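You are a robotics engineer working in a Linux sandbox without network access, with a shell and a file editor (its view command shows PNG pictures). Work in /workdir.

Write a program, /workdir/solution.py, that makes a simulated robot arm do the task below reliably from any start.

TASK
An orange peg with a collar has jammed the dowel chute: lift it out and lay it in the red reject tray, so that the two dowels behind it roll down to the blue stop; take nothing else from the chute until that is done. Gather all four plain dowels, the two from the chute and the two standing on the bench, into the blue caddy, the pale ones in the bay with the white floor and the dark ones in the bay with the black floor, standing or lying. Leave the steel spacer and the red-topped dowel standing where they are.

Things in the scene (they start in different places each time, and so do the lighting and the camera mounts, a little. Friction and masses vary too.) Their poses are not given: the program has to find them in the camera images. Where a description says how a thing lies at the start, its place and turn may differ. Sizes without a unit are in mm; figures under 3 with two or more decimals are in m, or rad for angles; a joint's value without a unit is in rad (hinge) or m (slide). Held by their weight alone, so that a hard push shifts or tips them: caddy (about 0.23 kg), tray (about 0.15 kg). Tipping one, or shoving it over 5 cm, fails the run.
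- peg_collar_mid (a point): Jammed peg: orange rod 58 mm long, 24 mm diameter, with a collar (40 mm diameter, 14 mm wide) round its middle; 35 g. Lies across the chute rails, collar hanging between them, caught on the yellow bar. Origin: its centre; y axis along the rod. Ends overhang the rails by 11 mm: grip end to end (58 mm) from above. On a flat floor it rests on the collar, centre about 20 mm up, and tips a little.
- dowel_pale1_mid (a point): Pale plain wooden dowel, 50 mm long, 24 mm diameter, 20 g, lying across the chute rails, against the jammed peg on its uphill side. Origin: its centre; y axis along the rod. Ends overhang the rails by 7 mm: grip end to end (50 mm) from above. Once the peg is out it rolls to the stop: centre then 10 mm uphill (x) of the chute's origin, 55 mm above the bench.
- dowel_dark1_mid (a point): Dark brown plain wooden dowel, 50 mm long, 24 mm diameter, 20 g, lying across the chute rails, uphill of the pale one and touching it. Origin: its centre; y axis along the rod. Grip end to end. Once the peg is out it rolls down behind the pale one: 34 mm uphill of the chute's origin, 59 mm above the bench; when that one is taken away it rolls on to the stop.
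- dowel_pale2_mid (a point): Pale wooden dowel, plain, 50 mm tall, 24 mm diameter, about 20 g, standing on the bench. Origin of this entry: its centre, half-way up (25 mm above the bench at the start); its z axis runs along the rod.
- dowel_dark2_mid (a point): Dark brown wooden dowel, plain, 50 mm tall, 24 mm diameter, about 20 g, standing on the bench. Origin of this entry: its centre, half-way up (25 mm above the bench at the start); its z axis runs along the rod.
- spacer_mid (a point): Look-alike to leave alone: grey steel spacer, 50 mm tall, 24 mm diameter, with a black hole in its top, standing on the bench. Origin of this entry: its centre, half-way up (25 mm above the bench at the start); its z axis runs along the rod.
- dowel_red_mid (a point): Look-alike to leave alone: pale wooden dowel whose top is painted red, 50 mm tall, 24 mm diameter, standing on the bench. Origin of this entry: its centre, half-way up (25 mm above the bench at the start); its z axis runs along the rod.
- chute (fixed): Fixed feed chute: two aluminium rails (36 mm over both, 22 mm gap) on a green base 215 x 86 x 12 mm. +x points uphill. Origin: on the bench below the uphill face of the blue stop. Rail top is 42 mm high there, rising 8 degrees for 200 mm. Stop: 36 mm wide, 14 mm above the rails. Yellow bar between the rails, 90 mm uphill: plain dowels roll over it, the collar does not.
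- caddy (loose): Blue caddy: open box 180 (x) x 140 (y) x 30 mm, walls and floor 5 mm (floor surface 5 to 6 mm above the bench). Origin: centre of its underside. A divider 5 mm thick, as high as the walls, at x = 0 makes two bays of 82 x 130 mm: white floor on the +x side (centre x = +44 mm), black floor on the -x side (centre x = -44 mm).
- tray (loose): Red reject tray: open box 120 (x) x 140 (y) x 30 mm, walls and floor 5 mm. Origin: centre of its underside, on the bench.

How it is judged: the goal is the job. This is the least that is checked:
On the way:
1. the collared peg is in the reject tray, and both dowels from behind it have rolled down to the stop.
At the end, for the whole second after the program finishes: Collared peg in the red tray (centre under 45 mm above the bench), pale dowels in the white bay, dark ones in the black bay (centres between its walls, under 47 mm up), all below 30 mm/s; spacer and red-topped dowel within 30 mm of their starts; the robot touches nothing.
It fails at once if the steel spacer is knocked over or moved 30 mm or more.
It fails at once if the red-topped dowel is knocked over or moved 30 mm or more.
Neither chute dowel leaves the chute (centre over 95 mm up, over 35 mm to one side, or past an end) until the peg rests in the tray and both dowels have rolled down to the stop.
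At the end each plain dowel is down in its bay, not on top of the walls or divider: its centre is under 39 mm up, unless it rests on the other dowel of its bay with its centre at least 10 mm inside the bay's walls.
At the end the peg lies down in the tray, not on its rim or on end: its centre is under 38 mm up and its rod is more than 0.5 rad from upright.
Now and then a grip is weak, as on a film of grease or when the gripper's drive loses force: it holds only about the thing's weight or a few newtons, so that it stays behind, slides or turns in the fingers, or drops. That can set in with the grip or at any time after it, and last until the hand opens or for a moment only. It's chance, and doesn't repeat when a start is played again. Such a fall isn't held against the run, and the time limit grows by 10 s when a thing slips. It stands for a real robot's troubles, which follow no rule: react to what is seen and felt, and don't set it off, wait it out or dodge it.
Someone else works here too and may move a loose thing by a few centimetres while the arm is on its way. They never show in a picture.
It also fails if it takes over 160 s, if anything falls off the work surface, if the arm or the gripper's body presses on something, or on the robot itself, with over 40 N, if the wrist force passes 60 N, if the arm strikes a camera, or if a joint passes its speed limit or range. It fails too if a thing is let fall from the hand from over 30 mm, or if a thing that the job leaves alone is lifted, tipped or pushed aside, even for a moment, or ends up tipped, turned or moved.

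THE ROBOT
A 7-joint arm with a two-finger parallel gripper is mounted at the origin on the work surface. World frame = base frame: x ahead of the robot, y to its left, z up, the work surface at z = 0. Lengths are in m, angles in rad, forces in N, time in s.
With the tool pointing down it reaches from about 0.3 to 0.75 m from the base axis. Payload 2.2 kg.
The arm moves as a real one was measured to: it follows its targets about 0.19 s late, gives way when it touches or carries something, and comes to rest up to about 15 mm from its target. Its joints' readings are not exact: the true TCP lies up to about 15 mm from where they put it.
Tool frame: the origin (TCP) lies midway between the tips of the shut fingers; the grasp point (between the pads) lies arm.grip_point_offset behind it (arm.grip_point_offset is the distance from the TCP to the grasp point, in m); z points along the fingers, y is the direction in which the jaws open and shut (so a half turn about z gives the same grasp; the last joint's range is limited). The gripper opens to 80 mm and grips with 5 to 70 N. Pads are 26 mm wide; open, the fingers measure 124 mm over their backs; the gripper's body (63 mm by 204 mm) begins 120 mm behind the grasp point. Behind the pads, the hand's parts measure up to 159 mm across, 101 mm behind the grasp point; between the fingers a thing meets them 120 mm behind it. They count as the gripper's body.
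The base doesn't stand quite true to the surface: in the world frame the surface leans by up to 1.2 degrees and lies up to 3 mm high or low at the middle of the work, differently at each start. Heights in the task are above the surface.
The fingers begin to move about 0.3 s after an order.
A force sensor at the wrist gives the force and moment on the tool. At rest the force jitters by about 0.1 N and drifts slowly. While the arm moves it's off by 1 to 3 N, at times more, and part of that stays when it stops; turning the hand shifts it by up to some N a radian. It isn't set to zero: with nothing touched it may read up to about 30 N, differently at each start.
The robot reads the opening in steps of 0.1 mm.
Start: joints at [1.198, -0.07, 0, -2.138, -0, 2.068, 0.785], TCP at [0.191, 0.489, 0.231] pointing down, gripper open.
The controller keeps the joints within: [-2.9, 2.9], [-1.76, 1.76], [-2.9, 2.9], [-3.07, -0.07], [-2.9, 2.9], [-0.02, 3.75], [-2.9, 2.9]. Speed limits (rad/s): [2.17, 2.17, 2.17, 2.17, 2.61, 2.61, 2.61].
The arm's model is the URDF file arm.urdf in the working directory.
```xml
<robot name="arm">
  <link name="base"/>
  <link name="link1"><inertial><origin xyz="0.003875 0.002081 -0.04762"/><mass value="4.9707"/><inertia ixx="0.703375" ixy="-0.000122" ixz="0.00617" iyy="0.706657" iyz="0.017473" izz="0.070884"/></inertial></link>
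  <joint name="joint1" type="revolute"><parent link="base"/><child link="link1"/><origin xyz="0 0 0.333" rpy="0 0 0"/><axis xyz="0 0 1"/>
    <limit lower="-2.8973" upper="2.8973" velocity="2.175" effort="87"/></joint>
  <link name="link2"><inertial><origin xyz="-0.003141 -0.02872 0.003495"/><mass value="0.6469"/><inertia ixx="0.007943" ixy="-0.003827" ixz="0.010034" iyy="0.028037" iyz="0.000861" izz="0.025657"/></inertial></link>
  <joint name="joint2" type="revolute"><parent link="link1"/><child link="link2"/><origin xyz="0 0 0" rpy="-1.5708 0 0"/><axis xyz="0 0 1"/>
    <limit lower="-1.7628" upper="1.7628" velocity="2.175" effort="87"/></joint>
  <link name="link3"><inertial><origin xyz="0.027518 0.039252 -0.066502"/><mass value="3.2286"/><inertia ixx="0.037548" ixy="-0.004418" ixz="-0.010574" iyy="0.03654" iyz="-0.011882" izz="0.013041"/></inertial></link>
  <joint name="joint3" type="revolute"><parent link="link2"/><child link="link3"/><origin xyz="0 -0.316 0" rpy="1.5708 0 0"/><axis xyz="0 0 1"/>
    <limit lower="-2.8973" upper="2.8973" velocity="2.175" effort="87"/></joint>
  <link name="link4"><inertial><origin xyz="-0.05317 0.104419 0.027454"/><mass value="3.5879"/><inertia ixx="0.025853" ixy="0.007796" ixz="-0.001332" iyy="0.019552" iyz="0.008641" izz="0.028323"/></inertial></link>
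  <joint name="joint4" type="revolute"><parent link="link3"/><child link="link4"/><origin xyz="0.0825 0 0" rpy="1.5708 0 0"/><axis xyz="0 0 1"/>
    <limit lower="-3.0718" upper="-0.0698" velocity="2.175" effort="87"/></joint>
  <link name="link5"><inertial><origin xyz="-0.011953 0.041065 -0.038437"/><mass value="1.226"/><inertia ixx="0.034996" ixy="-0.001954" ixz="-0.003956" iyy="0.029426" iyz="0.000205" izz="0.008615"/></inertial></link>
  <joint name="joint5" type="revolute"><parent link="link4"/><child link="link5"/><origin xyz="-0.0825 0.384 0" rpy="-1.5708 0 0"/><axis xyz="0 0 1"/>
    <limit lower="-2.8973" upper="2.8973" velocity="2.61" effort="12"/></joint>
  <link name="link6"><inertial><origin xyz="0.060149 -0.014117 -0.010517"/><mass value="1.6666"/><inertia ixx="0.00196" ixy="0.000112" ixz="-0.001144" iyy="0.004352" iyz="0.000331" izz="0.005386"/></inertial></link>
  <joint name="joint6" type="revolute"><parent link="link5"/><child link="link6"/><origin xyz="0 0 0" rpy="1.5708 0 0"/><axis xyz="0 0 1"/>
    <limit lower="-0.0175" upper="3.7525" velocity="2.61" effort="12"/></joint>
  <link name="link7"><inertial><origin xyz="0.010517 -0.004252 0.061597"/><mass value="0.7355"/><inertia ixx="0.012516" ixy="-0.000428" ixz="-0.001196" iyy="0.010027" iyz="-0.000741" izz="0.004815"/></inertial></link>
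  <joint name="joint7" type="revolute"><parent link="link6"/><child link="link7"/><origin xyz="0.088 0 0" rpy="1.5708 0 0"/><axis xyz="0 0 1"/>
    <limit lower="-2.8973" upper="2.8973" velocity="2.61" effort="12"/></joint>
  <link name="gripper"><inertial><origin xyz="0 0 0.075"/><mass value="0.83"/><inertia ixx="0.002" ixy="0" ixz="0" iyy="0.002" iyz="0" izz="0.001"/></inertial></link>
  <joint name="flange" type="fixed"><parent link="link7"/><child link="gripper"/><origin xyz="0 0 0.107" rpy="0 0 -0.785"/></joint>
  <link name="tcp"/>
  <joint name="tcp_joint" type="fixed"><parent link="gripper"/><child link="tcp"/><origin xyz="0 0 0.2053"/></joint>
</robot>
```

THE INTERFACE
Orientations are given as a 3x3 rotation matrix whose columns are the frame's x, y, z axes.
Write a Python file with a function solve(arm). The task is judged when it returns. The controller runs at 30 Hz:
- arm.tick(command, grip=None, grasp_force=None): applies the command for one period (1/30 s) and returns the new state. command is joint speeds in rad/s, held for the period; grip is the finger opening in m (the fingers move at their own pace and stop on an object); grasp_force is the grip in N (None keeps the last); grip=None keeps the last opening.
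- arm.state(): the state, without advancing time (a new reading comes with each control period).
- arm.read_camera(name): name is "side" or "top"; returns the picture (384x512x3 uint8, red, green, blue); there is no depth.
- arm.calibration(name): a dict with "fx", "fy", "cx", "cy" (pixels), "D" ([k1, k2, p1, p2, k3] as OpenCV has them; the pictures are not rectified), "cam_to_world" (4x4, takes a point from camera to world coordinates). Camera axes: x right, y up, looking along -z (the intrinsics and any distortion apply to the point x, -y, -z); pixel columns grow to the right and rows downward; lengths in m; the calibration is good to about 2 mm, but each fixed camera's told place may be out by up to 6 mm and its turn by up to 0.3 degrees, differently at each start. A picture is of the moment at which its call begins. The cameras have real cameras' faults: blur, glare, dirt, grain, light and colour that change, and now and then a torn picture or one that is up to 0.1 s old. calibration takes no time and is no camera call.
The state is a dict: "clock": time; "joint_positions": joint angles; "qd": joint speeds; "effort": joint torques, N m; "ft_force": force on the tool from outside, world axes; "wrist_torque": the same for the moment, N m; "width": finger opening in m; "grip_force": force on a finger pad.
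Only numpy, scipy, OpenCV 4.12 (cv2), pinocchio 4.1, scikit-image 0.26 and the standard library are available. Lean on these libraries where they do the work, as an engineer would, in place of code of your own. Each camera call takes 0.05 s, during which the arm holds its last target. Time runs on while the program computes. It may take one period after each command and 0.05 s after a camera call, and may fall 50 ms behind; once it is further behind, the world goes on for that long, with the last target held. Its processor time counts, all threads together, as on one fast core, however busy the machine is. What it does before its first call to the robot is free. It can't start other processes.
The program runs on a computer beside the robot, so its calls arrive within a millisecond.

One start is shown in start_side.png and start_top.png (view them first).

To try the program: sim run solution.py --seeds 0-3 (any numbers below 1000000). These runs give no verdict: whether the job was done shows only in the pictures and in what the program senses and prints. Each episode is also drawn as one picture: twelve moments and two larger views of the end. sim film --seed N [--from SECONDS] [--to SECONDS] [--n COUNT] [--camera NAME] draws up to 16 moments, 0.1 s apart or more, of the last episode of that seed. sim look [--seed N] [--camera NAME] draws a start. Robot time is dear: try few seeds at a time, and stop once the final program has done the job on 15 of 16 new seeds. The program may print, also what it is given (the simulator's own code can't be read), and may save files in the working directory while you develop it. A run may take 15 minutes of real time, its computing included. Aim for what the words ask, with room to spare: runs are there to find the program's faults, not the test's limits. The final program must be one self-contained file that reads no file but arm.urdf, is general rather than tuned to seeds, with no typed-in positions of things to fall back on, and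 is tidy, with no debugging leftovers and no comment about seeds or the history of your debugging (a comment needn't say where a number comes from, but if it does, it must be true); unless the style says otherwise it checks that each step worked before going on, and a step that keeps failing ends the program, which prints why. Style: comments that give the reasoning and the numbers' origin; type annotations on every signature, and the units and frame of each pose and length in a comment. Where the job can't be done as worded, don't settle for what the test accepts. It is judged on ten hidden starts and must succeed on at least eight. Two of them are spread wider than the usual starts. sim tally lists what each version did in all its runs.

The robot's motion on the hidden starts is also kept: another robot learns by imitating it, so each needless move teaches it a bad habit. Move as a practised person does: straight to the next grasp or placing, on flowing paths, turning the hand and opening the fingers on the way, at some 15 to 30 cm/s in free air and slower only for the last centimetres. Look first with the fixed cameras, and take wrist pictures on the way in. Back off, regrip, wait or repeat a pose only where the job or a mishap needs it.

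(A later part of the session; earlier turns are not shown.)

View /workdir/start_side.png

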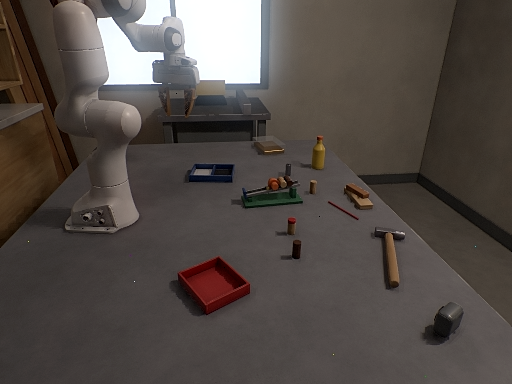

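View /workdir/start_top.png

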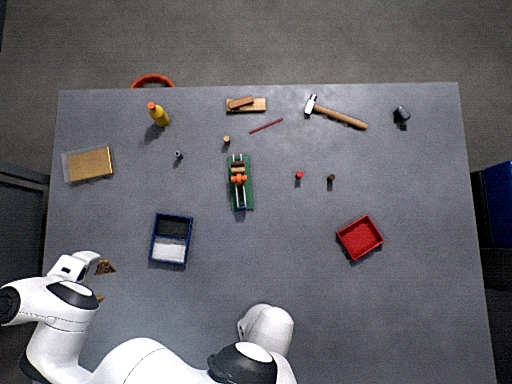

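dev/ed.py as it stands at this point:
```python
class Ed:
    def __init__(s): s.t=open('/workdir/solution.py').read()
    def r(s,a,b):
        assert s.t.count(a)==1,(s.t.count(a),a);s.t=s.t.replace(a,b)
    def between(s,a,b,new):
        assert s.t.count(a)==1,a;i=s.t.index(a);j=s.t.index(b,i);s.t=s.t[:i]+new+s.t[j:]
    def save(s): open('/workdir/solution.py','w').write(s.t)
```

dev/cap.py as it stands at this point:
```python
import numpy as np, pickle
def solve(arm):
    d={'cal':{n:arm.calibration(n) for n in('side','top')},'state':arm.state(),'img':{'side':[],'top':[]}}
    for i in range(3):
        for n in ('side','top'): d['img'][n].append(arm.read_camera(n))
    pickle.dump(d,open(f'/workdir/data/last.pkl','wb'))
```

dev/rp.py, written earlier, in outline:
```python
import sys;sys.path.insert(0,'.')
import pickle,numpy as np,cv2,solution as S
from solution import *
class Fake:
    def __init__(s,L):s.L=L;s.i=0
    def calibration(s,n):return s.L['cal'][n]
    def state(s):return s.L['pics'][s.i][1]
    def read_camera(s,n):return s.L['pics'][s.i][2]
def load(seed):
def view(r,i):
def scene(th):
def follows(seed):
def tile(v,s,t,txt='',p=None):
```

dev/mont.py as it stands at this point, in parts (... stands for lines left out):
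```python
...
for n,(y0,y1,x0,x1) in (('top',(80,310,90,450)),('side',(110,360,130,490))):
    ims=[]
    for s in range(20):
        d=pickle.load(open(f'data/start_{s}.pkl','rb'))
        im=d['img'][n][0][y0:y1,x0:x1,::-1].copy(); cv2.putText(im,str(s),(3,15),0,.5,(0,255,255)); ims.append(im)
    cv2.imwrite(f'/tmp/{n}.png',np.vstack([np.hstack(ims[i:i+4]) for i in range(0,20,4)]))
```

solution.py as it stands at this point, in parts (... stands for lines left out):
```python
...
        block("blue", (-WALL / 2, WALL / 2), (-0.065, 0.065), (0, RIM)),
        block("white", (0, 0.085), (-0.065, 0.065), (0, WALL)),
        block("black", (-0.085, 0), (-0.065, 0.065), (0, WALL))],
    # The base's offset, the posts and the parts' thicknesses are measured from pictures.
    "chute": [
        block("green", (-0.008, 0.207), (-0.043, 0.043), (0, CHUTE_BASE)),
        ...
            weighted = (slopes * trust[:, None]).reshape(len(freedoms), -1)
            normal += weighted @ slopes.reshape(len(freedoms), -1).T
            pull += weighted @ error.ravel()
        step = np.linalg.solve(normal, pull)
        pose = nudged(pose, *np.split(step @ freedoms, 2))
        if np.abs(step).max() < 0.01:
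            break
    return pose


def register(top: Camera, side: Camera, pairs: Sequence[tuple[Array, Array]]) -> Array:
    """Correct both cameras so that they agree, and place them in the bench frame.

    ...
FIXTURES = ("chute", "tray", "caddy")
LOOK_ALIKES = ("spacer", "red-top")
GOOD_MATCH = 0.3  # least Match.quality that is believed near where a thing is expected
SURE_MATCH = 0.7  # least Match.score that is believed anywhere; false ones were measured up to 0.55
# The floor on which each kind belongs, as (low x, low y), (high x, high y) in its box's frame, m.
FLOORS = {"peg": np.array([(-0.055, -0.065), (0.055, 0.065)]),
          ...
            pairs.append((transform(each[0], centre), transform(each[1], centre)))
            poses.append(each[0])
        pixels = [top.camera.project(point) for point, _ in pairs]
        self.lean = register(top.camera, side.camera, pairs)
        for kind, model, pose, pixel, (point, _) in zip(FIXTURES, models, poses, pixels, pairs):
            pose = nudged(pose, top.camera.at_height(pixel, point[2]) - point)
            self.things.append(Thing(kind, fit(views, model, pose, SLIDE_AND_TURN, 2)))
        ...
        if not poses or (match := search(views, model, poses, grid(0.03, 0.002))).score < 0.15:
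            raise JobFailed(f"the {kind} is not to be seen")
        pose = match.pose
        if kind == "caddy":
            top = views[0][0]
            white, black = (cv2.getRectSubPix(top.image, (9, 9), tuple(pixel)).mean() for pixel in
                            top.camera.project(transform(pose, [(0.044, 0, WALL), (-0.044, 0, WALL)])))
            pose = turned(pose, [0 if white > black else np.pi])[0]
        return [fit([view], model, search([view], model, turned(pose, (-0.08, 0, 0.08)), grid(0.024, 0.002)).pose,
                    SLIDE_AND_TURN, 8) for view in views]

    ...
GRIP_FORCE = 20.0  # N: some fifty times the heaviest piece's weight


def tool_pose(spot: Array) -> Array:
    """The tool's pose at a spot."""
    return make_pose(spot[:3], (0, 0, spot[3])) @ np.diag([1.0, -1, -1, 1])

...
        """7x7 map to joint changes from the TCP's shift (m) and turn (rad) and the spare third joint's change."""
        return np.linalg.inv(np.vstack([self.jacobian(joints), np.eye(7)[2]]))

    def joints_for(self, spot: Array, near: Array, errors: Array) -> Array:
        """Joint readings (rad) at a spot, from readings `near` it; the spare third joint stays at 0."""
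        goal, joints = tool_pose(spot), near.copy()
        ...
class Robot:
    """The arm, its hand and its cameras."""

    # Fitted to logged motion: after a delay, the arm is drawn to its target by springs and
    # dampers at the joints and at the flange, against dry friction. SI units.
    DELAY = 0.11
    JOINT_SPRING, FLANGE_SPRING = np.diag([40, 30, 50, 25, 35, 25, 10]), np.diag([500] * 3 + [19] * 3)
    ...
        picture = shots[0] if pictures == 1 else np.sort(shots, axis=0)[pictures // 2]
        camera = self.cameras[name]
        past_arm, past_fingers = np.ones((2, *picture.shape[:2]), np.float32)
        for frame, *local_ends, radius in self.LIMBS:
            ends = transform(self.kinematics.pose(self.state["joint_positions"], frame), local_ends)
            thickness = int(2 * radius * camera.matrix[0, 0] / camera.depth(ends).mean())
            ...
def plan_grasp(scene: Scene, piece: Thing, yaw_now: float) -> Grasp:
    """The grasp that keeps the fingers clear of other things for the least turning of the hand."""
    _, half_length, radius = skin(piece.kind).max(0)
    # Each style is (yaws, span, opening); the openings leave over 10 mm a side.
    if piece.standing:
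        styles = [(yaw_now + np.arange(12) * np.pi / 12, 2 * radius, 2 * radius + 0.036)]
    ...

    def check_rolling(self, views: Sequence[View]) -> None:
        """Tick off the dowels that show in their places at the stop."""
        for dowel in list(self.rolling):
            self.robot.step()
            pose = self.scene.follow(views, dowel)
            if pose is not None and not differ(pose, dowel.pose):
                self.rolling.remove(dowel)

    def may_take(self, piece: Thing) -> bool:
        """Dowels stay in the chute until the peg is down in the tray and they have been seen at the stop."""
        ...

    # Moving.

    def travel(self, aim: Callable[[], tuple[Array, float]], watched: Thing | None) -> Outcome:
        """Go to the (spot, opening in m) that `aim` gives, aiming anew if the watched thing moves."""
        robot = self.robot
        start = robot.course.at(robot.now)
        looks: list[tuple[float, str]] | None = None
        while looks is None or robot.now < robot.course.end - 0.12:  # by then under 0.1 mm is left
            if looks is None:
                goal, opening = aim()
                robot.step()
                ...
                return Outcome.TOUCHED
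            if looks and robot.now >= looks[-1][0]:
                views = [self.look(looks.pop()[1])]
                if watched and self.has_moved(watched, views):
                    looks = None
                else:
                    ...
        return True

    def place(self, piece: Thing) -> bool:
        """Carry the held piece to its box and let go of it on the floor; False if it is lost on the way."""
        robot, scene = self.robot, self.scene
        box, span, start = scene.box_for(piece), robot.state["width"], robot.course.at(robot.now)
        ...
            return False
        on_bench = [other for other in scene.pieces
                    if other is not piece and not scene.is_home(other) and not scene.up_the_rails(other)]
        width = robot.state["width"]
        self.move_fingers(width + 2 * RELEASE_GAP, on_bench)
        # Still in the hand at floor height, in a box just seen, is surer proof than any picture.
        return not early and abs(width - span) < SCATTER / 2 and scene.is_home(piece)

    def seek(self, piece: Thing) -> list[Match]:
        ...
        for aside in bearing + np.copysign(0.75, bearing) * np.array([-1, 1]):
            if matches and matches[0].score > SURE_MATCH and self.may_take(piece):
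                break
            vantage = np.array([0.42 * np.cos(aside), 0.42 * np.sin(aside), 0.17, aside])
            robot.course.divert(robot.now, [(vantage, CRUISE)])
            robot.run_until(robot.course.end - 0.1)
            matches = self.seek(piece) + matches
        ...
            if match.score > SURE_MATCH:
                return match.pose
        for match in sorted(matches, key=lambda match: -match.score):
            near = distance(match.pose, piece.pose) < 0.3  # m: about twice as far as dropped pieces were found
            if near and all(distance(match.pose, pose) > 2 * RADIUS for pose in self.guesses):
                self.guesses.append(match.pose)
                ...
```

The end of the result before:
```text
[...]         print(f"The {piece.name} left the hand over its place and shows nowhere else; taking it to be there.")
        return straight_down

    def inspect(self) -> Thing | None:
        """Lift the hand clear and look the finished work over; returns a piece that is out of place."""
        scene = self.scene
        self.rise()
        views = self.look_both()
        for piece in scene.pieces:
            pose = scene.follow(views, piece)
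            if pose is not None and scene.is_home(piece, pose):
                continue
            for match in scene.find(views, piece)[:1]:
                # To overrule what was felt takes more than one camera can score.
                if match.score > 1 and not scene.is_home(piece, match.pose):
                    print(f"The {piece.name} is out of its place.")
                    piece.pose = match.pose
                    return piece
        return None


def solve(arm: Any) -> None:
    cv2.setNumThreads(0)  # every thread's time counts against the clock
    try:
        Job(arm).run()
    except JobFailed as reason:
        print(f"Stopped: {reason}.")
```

```bash
cd /workdir; python3 - <<'E'
import sys;sys.path.insert(0,'dev')
from ed import Ed
e=Ed()
e.between('        if kind == "caddy":\n            top =',"        return [fit([view]",'''        if kind == "caddy" and sum(contrast(view, model, pose, "white", "black") for view in views) < 0:
            pose = turned(pose, [np.pi])[0]
''')
e.r("def register(",'''def contrast(masked: Masked, model: Sequence[Solid], pose: Array, light: str, dark: str) -> float:
    """How much brighter one of a model's paints shows than another, weighted by the pixels that show."""
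    view, mask = masked
    window = view.camera.window(model, pose, 0)
    layers, _ = draw(view.camera, model, pose, window, 1)
    a, b = (crop(view.image, window)[layers[paint][..., 0] * crop(mask, window) > 0.8] for paint in (light, dark))
    count = min(len(a), len(b))
    return count * float(a.mean() - b.mean()) if count else 0.0


def register(''')
e.r("step = np.linalg.solve(normal, pull)\n","step = np.clip(np.linalg.solve(normal, pull), -1, 1)\n")
e.r("false ones were measured up to 0.55","clutter scores up to about 0.55")
e.r("; the openings leave over 10 mm a side."," in rad and m; the narrow opening is for tight corners.")
e.r("m: about twice as far as dropped pieces were found","m: a dropped piece seldom rolls further")
e.r('''    # Fitted to logged motion: after a delay, the arm is drawn to its target by springs and
    # dampers at the joints and at the flange, against dry friction. SI units.''','''    # A model of the servo, scaled to fit recorded motion: after a delay, the arm is drawn to its
    # target by springs and dampers at the joints and at the flange, against dry friction. SI units.''')
e.r("thicknesses are measured from pictures","thicknesses are estimated from pictures")
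e.r('''        for dowel in list(self.rolling):
            self.robot.step()
            pose = self.scene.follow(views, dowel)
            if pose is not None and not differ(pose, dowel.pose):
                self.rolling.remove(dowel)
''','''        for index, dowel in reversed(list(enumerate(self.rolling))):
            self.robot.step()
            pose = self.scene.follow(views, dowel)
            if pose is not None and not differ(pose, dowel.pose):
                del self.rolling[:index + 1]  # on the slope, it can only be resting against those below it
                break
''')
e.r("watched: Thing | None) -> Outcome","watched: Thing) -> Outcome")
e.r("if watched and self.has_moved(watched","if self.has_moved(watched")
e.r('''        while looks is None or robot.now < robot.course.end - 0.12:  # by then under 0.1 mm is left
''','''        # An empty hand is done early (s), so that its fingers get their order 0.3 s before they are to move.
        while looks is None or robot.now < robot.course.end - (0.12 if self.held else 0.3):
''')
e.r('''        width = robot.state["width"]
        self.move_fingers(width + 2 * RELEASE_GAP, on_bench)
''','''        width, box_was_at = robot.state["width"], box.pose
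        self.move_fingers(width + 2 * RELEASE_GAP, [box, *on_bench])
''')
e.r("        return not early and abs(width - span) < SCATTER / 2 and scene.is_home(piece)","        return (not early and abs(width - span) < SCATTER / 2\n                and distance(box.pose, box_was_at) < 2 * SCATTER and scene.is_home(piece))")
e.r("False if it is lost on the way.","False if that is in doubt.")
e.r("        for frame, *local_ends","        for frame, *local_ends") 
e.r("        self.lean = register(top.camera, side.camera, pairs)\n","        self.lean = register(top.camera, side.camera, pairs)  # base to bench frame: shift (m), turn (rad)\n")
e.r('        """Go to the (spot','        """Go to the (spot')
e.r("            vantage = np.array([0.42 * np.cos(aside), 0.42 * np.sin(aside), 0.17, aside])\n","            vantage = np.array([0.42 * np.cos(aside), 0.42 * np.sin(aside), 0.17, aside])  # a spot\n")
e.r("    spot: Array\n    span","    spot: Array     # of the TCP, bench frame\n    span")
e.save()
E
for s in $(seq 20 55); do sim run dev/cap.py --seeds $s >/dev/null; mv data/last.pkl data/start_$s.pkl; done
cat > dev/s3.py <<'E'
import sys;sys.path.insert(0,'dev')
from rp import *
from multiprocessing import Pool
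cv2.setNumThreads(0)
def go(s):
    d=pickle.load(open(f'data/start_{s}.pkl','rb'));L={'cal':d['cal'],'pics':[(n,d['state'],np.median(d['img'][n],0).astype('u1')) for n in('top','side')]}
    r=Robot(Fake(L));V=[view(r,0),view(r,1)];v=V[0];w=(120,112,400,272);im=cv2.resize(np.clip(crop(v.image,w)[...,::-1]*150,0,255).astype('u1'),None,fx=1.4,fy=1.4,interpolation=cv2.INTER_CUBIC);cv2.putText(im,str(s),(3,14),0,.5,(0,255,255))
    try:sc=Scene(*V)
    except JobFailed as e:return f'{s} {e}',im
    o='%2d '%s
    for th in sc.things[1:3]+sc.things[6:]:
        o+=th.kind[:3]+' '+'/'.join('%.2f'%search(sc.masked([x],[th]),th.model,[th.pose],grid(.002,.002)).score for x in V)+' '
        u=((v.camera.project(th.position if th.kind!='caddy' else transform(th.pose,(.044,0,0)))-w[:2]+.5)*1.4).astype(int)
        cv2.circle(im,tuple(u),13 if th.kind not in FIXTURES else 3,dict(pale=(0,255,255),dark=(0,0,0),spacer=(255,200,0)).get(th.kind,(0,0,255)))
    o+='r %.2f mind %.0f'%(max(np.hypot(*t.position[:2]) for t in sc.pieces),1e3*min(distance(a.pose,b.pose) for a,b in combinations(sc.things[6:],2)))+str(sc.lean[3:5]*1e3)
    return o,im
with Pool(4) as p:R=p.map(go,range(int(sys.argv[1]),int(sys.argv[2])))
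print('\n'.join(x[0] for x in R));sheet([x[1] for x in R],5)
E
OPENBLAS_NUM_THREADS=1 python3 dev/s3.py 20 56
```

View /tmp/a.png

```text
20 tra 0.95/0.98 cad 0.73/0.92 pal 0.95/0.46 dar 0.34/0.58 red 0.76/0.87 spa 0.39/0.37 r 0.71 mind 72[16.2  7. ]
21 tra 0.93/0.95 cad 0.92/0.93 pal 0.52/0.76 dar 0.50/0.00 red 0.67/0.74 spa 0.40/0.39 r 0.72 mind 60[  6.  -11.4]
22 tra 0.93/0.97 cad 0.89/0.88 pal 0.42/0.23 dar 0.49/0.13 red 0.80/0.72 spa 0.39/0.68 r 0.71 mind 62[  3.9 -10.4]
23 tra 0.93/0.98 cad 0.71/0.93 pal 0.75/0.85 dar 0.47/0.55 red 0.73/0.20 spa 0.43/0.49 r 0.67 mind 113[8.1 1.3]
24 tra 0.84/0.92 cad 0.96/0.77 pal 0.89/0.46 dar 0.44/0.22 red 0.86/0.68 spa 0.47/0.85 r 0.71 mind 118[-11.    7.1]
25 tra 0.98/0.98 cad 0.86/0.89 pal 0.77/0.04 dar 0.37/0.77 red 0.60/0.89 spa 0.34/0.79 r 0.69 mind 88[  3.9 -10. ]
26 tra 0.97/0.96 cad 0.81/0.85 pal 0.96/0.84 dar 0.08/0.37 red 0.81/0.69 spa 0.32/0.65 r 0.71 mind 131[ 2.3 -1.9]
27 tra 0.93/0.98 cad 0.88/0.80 pal 0.57/0.84 dar 0.64/0.60 red 0.68/0.83 spa 0.46/0.65 r 0.71 mind 66[-8.2  7.9]
28 tra 0.92/0.96 cad 0.88/0.93 pal 0.95/0.95 dar 0.68/0.43 red 0.68/0.58 spa 0.33/0.56 r 0.68 mind 69[-1.   8.4]
29 tra 0.95/0.95 cad 0.92/0.86 pal 0.50/0.30 dar 0.56/0.07 red 0.85/0.51 spa 0.54/0.57 r 0.72 mind 78[15.5 -5.1]
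30 tra 0.94/0.99 cad 0.93/0.93 pal 0.94/0.60 dar 0.75/0.80 red 0.68/0.58 spa 0.46/0.61 r 0.64 mind 83[4.5 4.4]
31 tra 0.98/0.98 cad 0.89/0.87 pal 0.75/0.75 dar 0.55/0.53 red 0.84/0.86 spa 0.42/0.45 r 0.63 mind 107[-3.9 13.3]
32 tra 0.93/0.84 cad 0.40/0.75 pal 0.76/0.04 dar 0.63/0.48 red 0.64/0.38 spa 0.66/0.73 r 0.66 mind 89[-1.6  1.8]
33 tra 0.95/0.94 cad 0.92/0.77 pal 0.98/0.79 dar 0.79/0.07 red 0.87/0.73 spa 0.38/0.66 r 0.70 mind 59[  5.  -15.4]
34 tra 0.95/0.98 cad 0.89/0.92 pal 0.33/0.89 dar 0.59/0.56 red 0.74/0.88 spa 0.38/0.39 r 0.71 mind 102[-2.  -7.7]
35 tra 0.94/0.98 cad 0.86/0.93 pal 0.94/0.85 dar 0.71/0.63 red 0.82/0.66 spa 0.10/0.54 r 0.70 mind 109[-1.7 -4.3]
36 tra 0.94/0.93 cad 0.89/0.91 pal 0.78/0.90 dar 0.53/0.62 red 0.77/0.27 spa 0.38/0.77 r 0.68 mind 64[10.  -5.5]
37 tra 0.63/0.97 cad 0.89/0.65 pal 0.27/0.72 dar 0.65/0.35 red 0.81/0.78 spa 0.48/0.51 r 0.60 mind 114[19.8  1.5]
38 tra 0.98/0.98 cad 0.81/0.89 pal 0.67/0.91 dar 0.59/0.71 red 0.79/0.89 spa 0.45/0.51 r 0.67 mind 134[6.6 4.4]
39 tra 0.94/0.99 cad 0.76/0.94 pal 0.82/0.87 dar 0.28/0.57 red 0.38/-0.00 spa 0.47/0.71 r 0.72 mind 130[-8.6  3.1]
40 tra 0.99/0.95 cad 0.87/0.84 pal 0.97/0.69 dar 0.56/0.24 red 0.84/0.39 spa 0.63/0.92 r 0.71 mind 122[ 10.8 -15.8]
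41 tra 0.96/0.98 cad 0.76/0.89 pal 0.77/0.88 dar 0.32/0.56 red 0.68/0.42 spa 0.34/0.88 r 0.65 mind 170[19.7  2.1]
42 tra 0.93/0.98 cad 0.81/0.86 pal 0.67/0.52 dar 0.43/0.50 red 0.72/0.84 spa 0.43/0.49 r 0.71 mind 57[-11.1   0.5]
43 tra 0.93/0.99 cad 0.87/0.92 pal 0.96/0.93 dar 0.87/0.60 red 0.84/0.14 spa 0.51/0.83 r 0.72 mind 150[ 7.8 -0.9]
44 tra 0.92/0.89 cad 0.95/0.80 pal 0.93/0.47 dar 0.48/0.16 red 0.69/0.62 spa 0.40/0.75 r 0.71 mind 93[15.6 10.8]
45 tra 0.98/0.98 cad 0.85/0.85 pal 0.91/0.90 dar 0.79/0.53 red 0.84/0.01 spa 0.36/0.31 r 0.69 mind 86[ 5.6 -4.9]
46 tra 0.93/0.97 cad 0.92/0.85 pal 0.99/0.86 dar 0.53/0.39 red 0.88/0.82 spa 0.04/0.28 r 0.69 mind 156[12.1  0.5]
47 tra 0.95/0.97 cad 0.90/0.81 pal 0.85/0.78 dar 0.50/0.16 red 0.74/0.80 spa 0.31/0.85 r 0.71 mind 145[ 5.2 -0.9]
48 tra 0.99/0.67 cad 0.72/0.66 pal 0.94/0.41 dar 0.69/0.00 red 0.72/0.27 spa 0.39/0.59 r 0.71 mind 86[12.4  1.2]
49 tra 0.91/0.96 cad 0.77/0.86 pal 0.74/0.31 dar 0.47/0.32 red 0.82/0.69 spa 0.38/0.55 r 0.69 mind 95[-16.6   1.3]
50 tra 0.93/0.96 cad 0.87/0.92 pal 0.99/0.22 dar 0.45/0.81 red 0.75/0.93 spa 0.31/0.35 r 0.67 mind 98[-5.  -3.7]
51 tra 0.91/0.98 cad 0.76/0.75 pal 0.93/0.77 dar 0.77/0.56 red 0.84/0.80 spa 0.54/0.86 r 0.69 mind 57[14.  -1.5]
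52 tra 0.94/0.99 cad 0.82/0.92 pal 0.97/0.89 dar 0.61/0.61 red 0.80/0.89 spa 0.28/0.83 r 0.66 mind 127[ 0.3 -4.2]
53 tra 0.84/0.92 cad 0.94/0.91 pal 0.95/0.07 dar 0.50/0.63 red 0.82/0.60 spa 0.46/0.80 r 0.71 mind 90[ 4.4 -8.1]
54 tra 0.98/0.99 cad 0.84/0.95 pal 0.73/0.66 dar 0.36/0.11 red 0.79/0.78 spa 0.45/0.69 r 0.72 mind 53[-4.2 -6.3]
55 tra 0.93/0.95 cad 0.84/0.85 pal 0.85/0.88 dar 0.12/0.25 red 0.85/0.77 spa 0.45/0.73 r 0.70 mind 86[ 4.4 -5.6]
```

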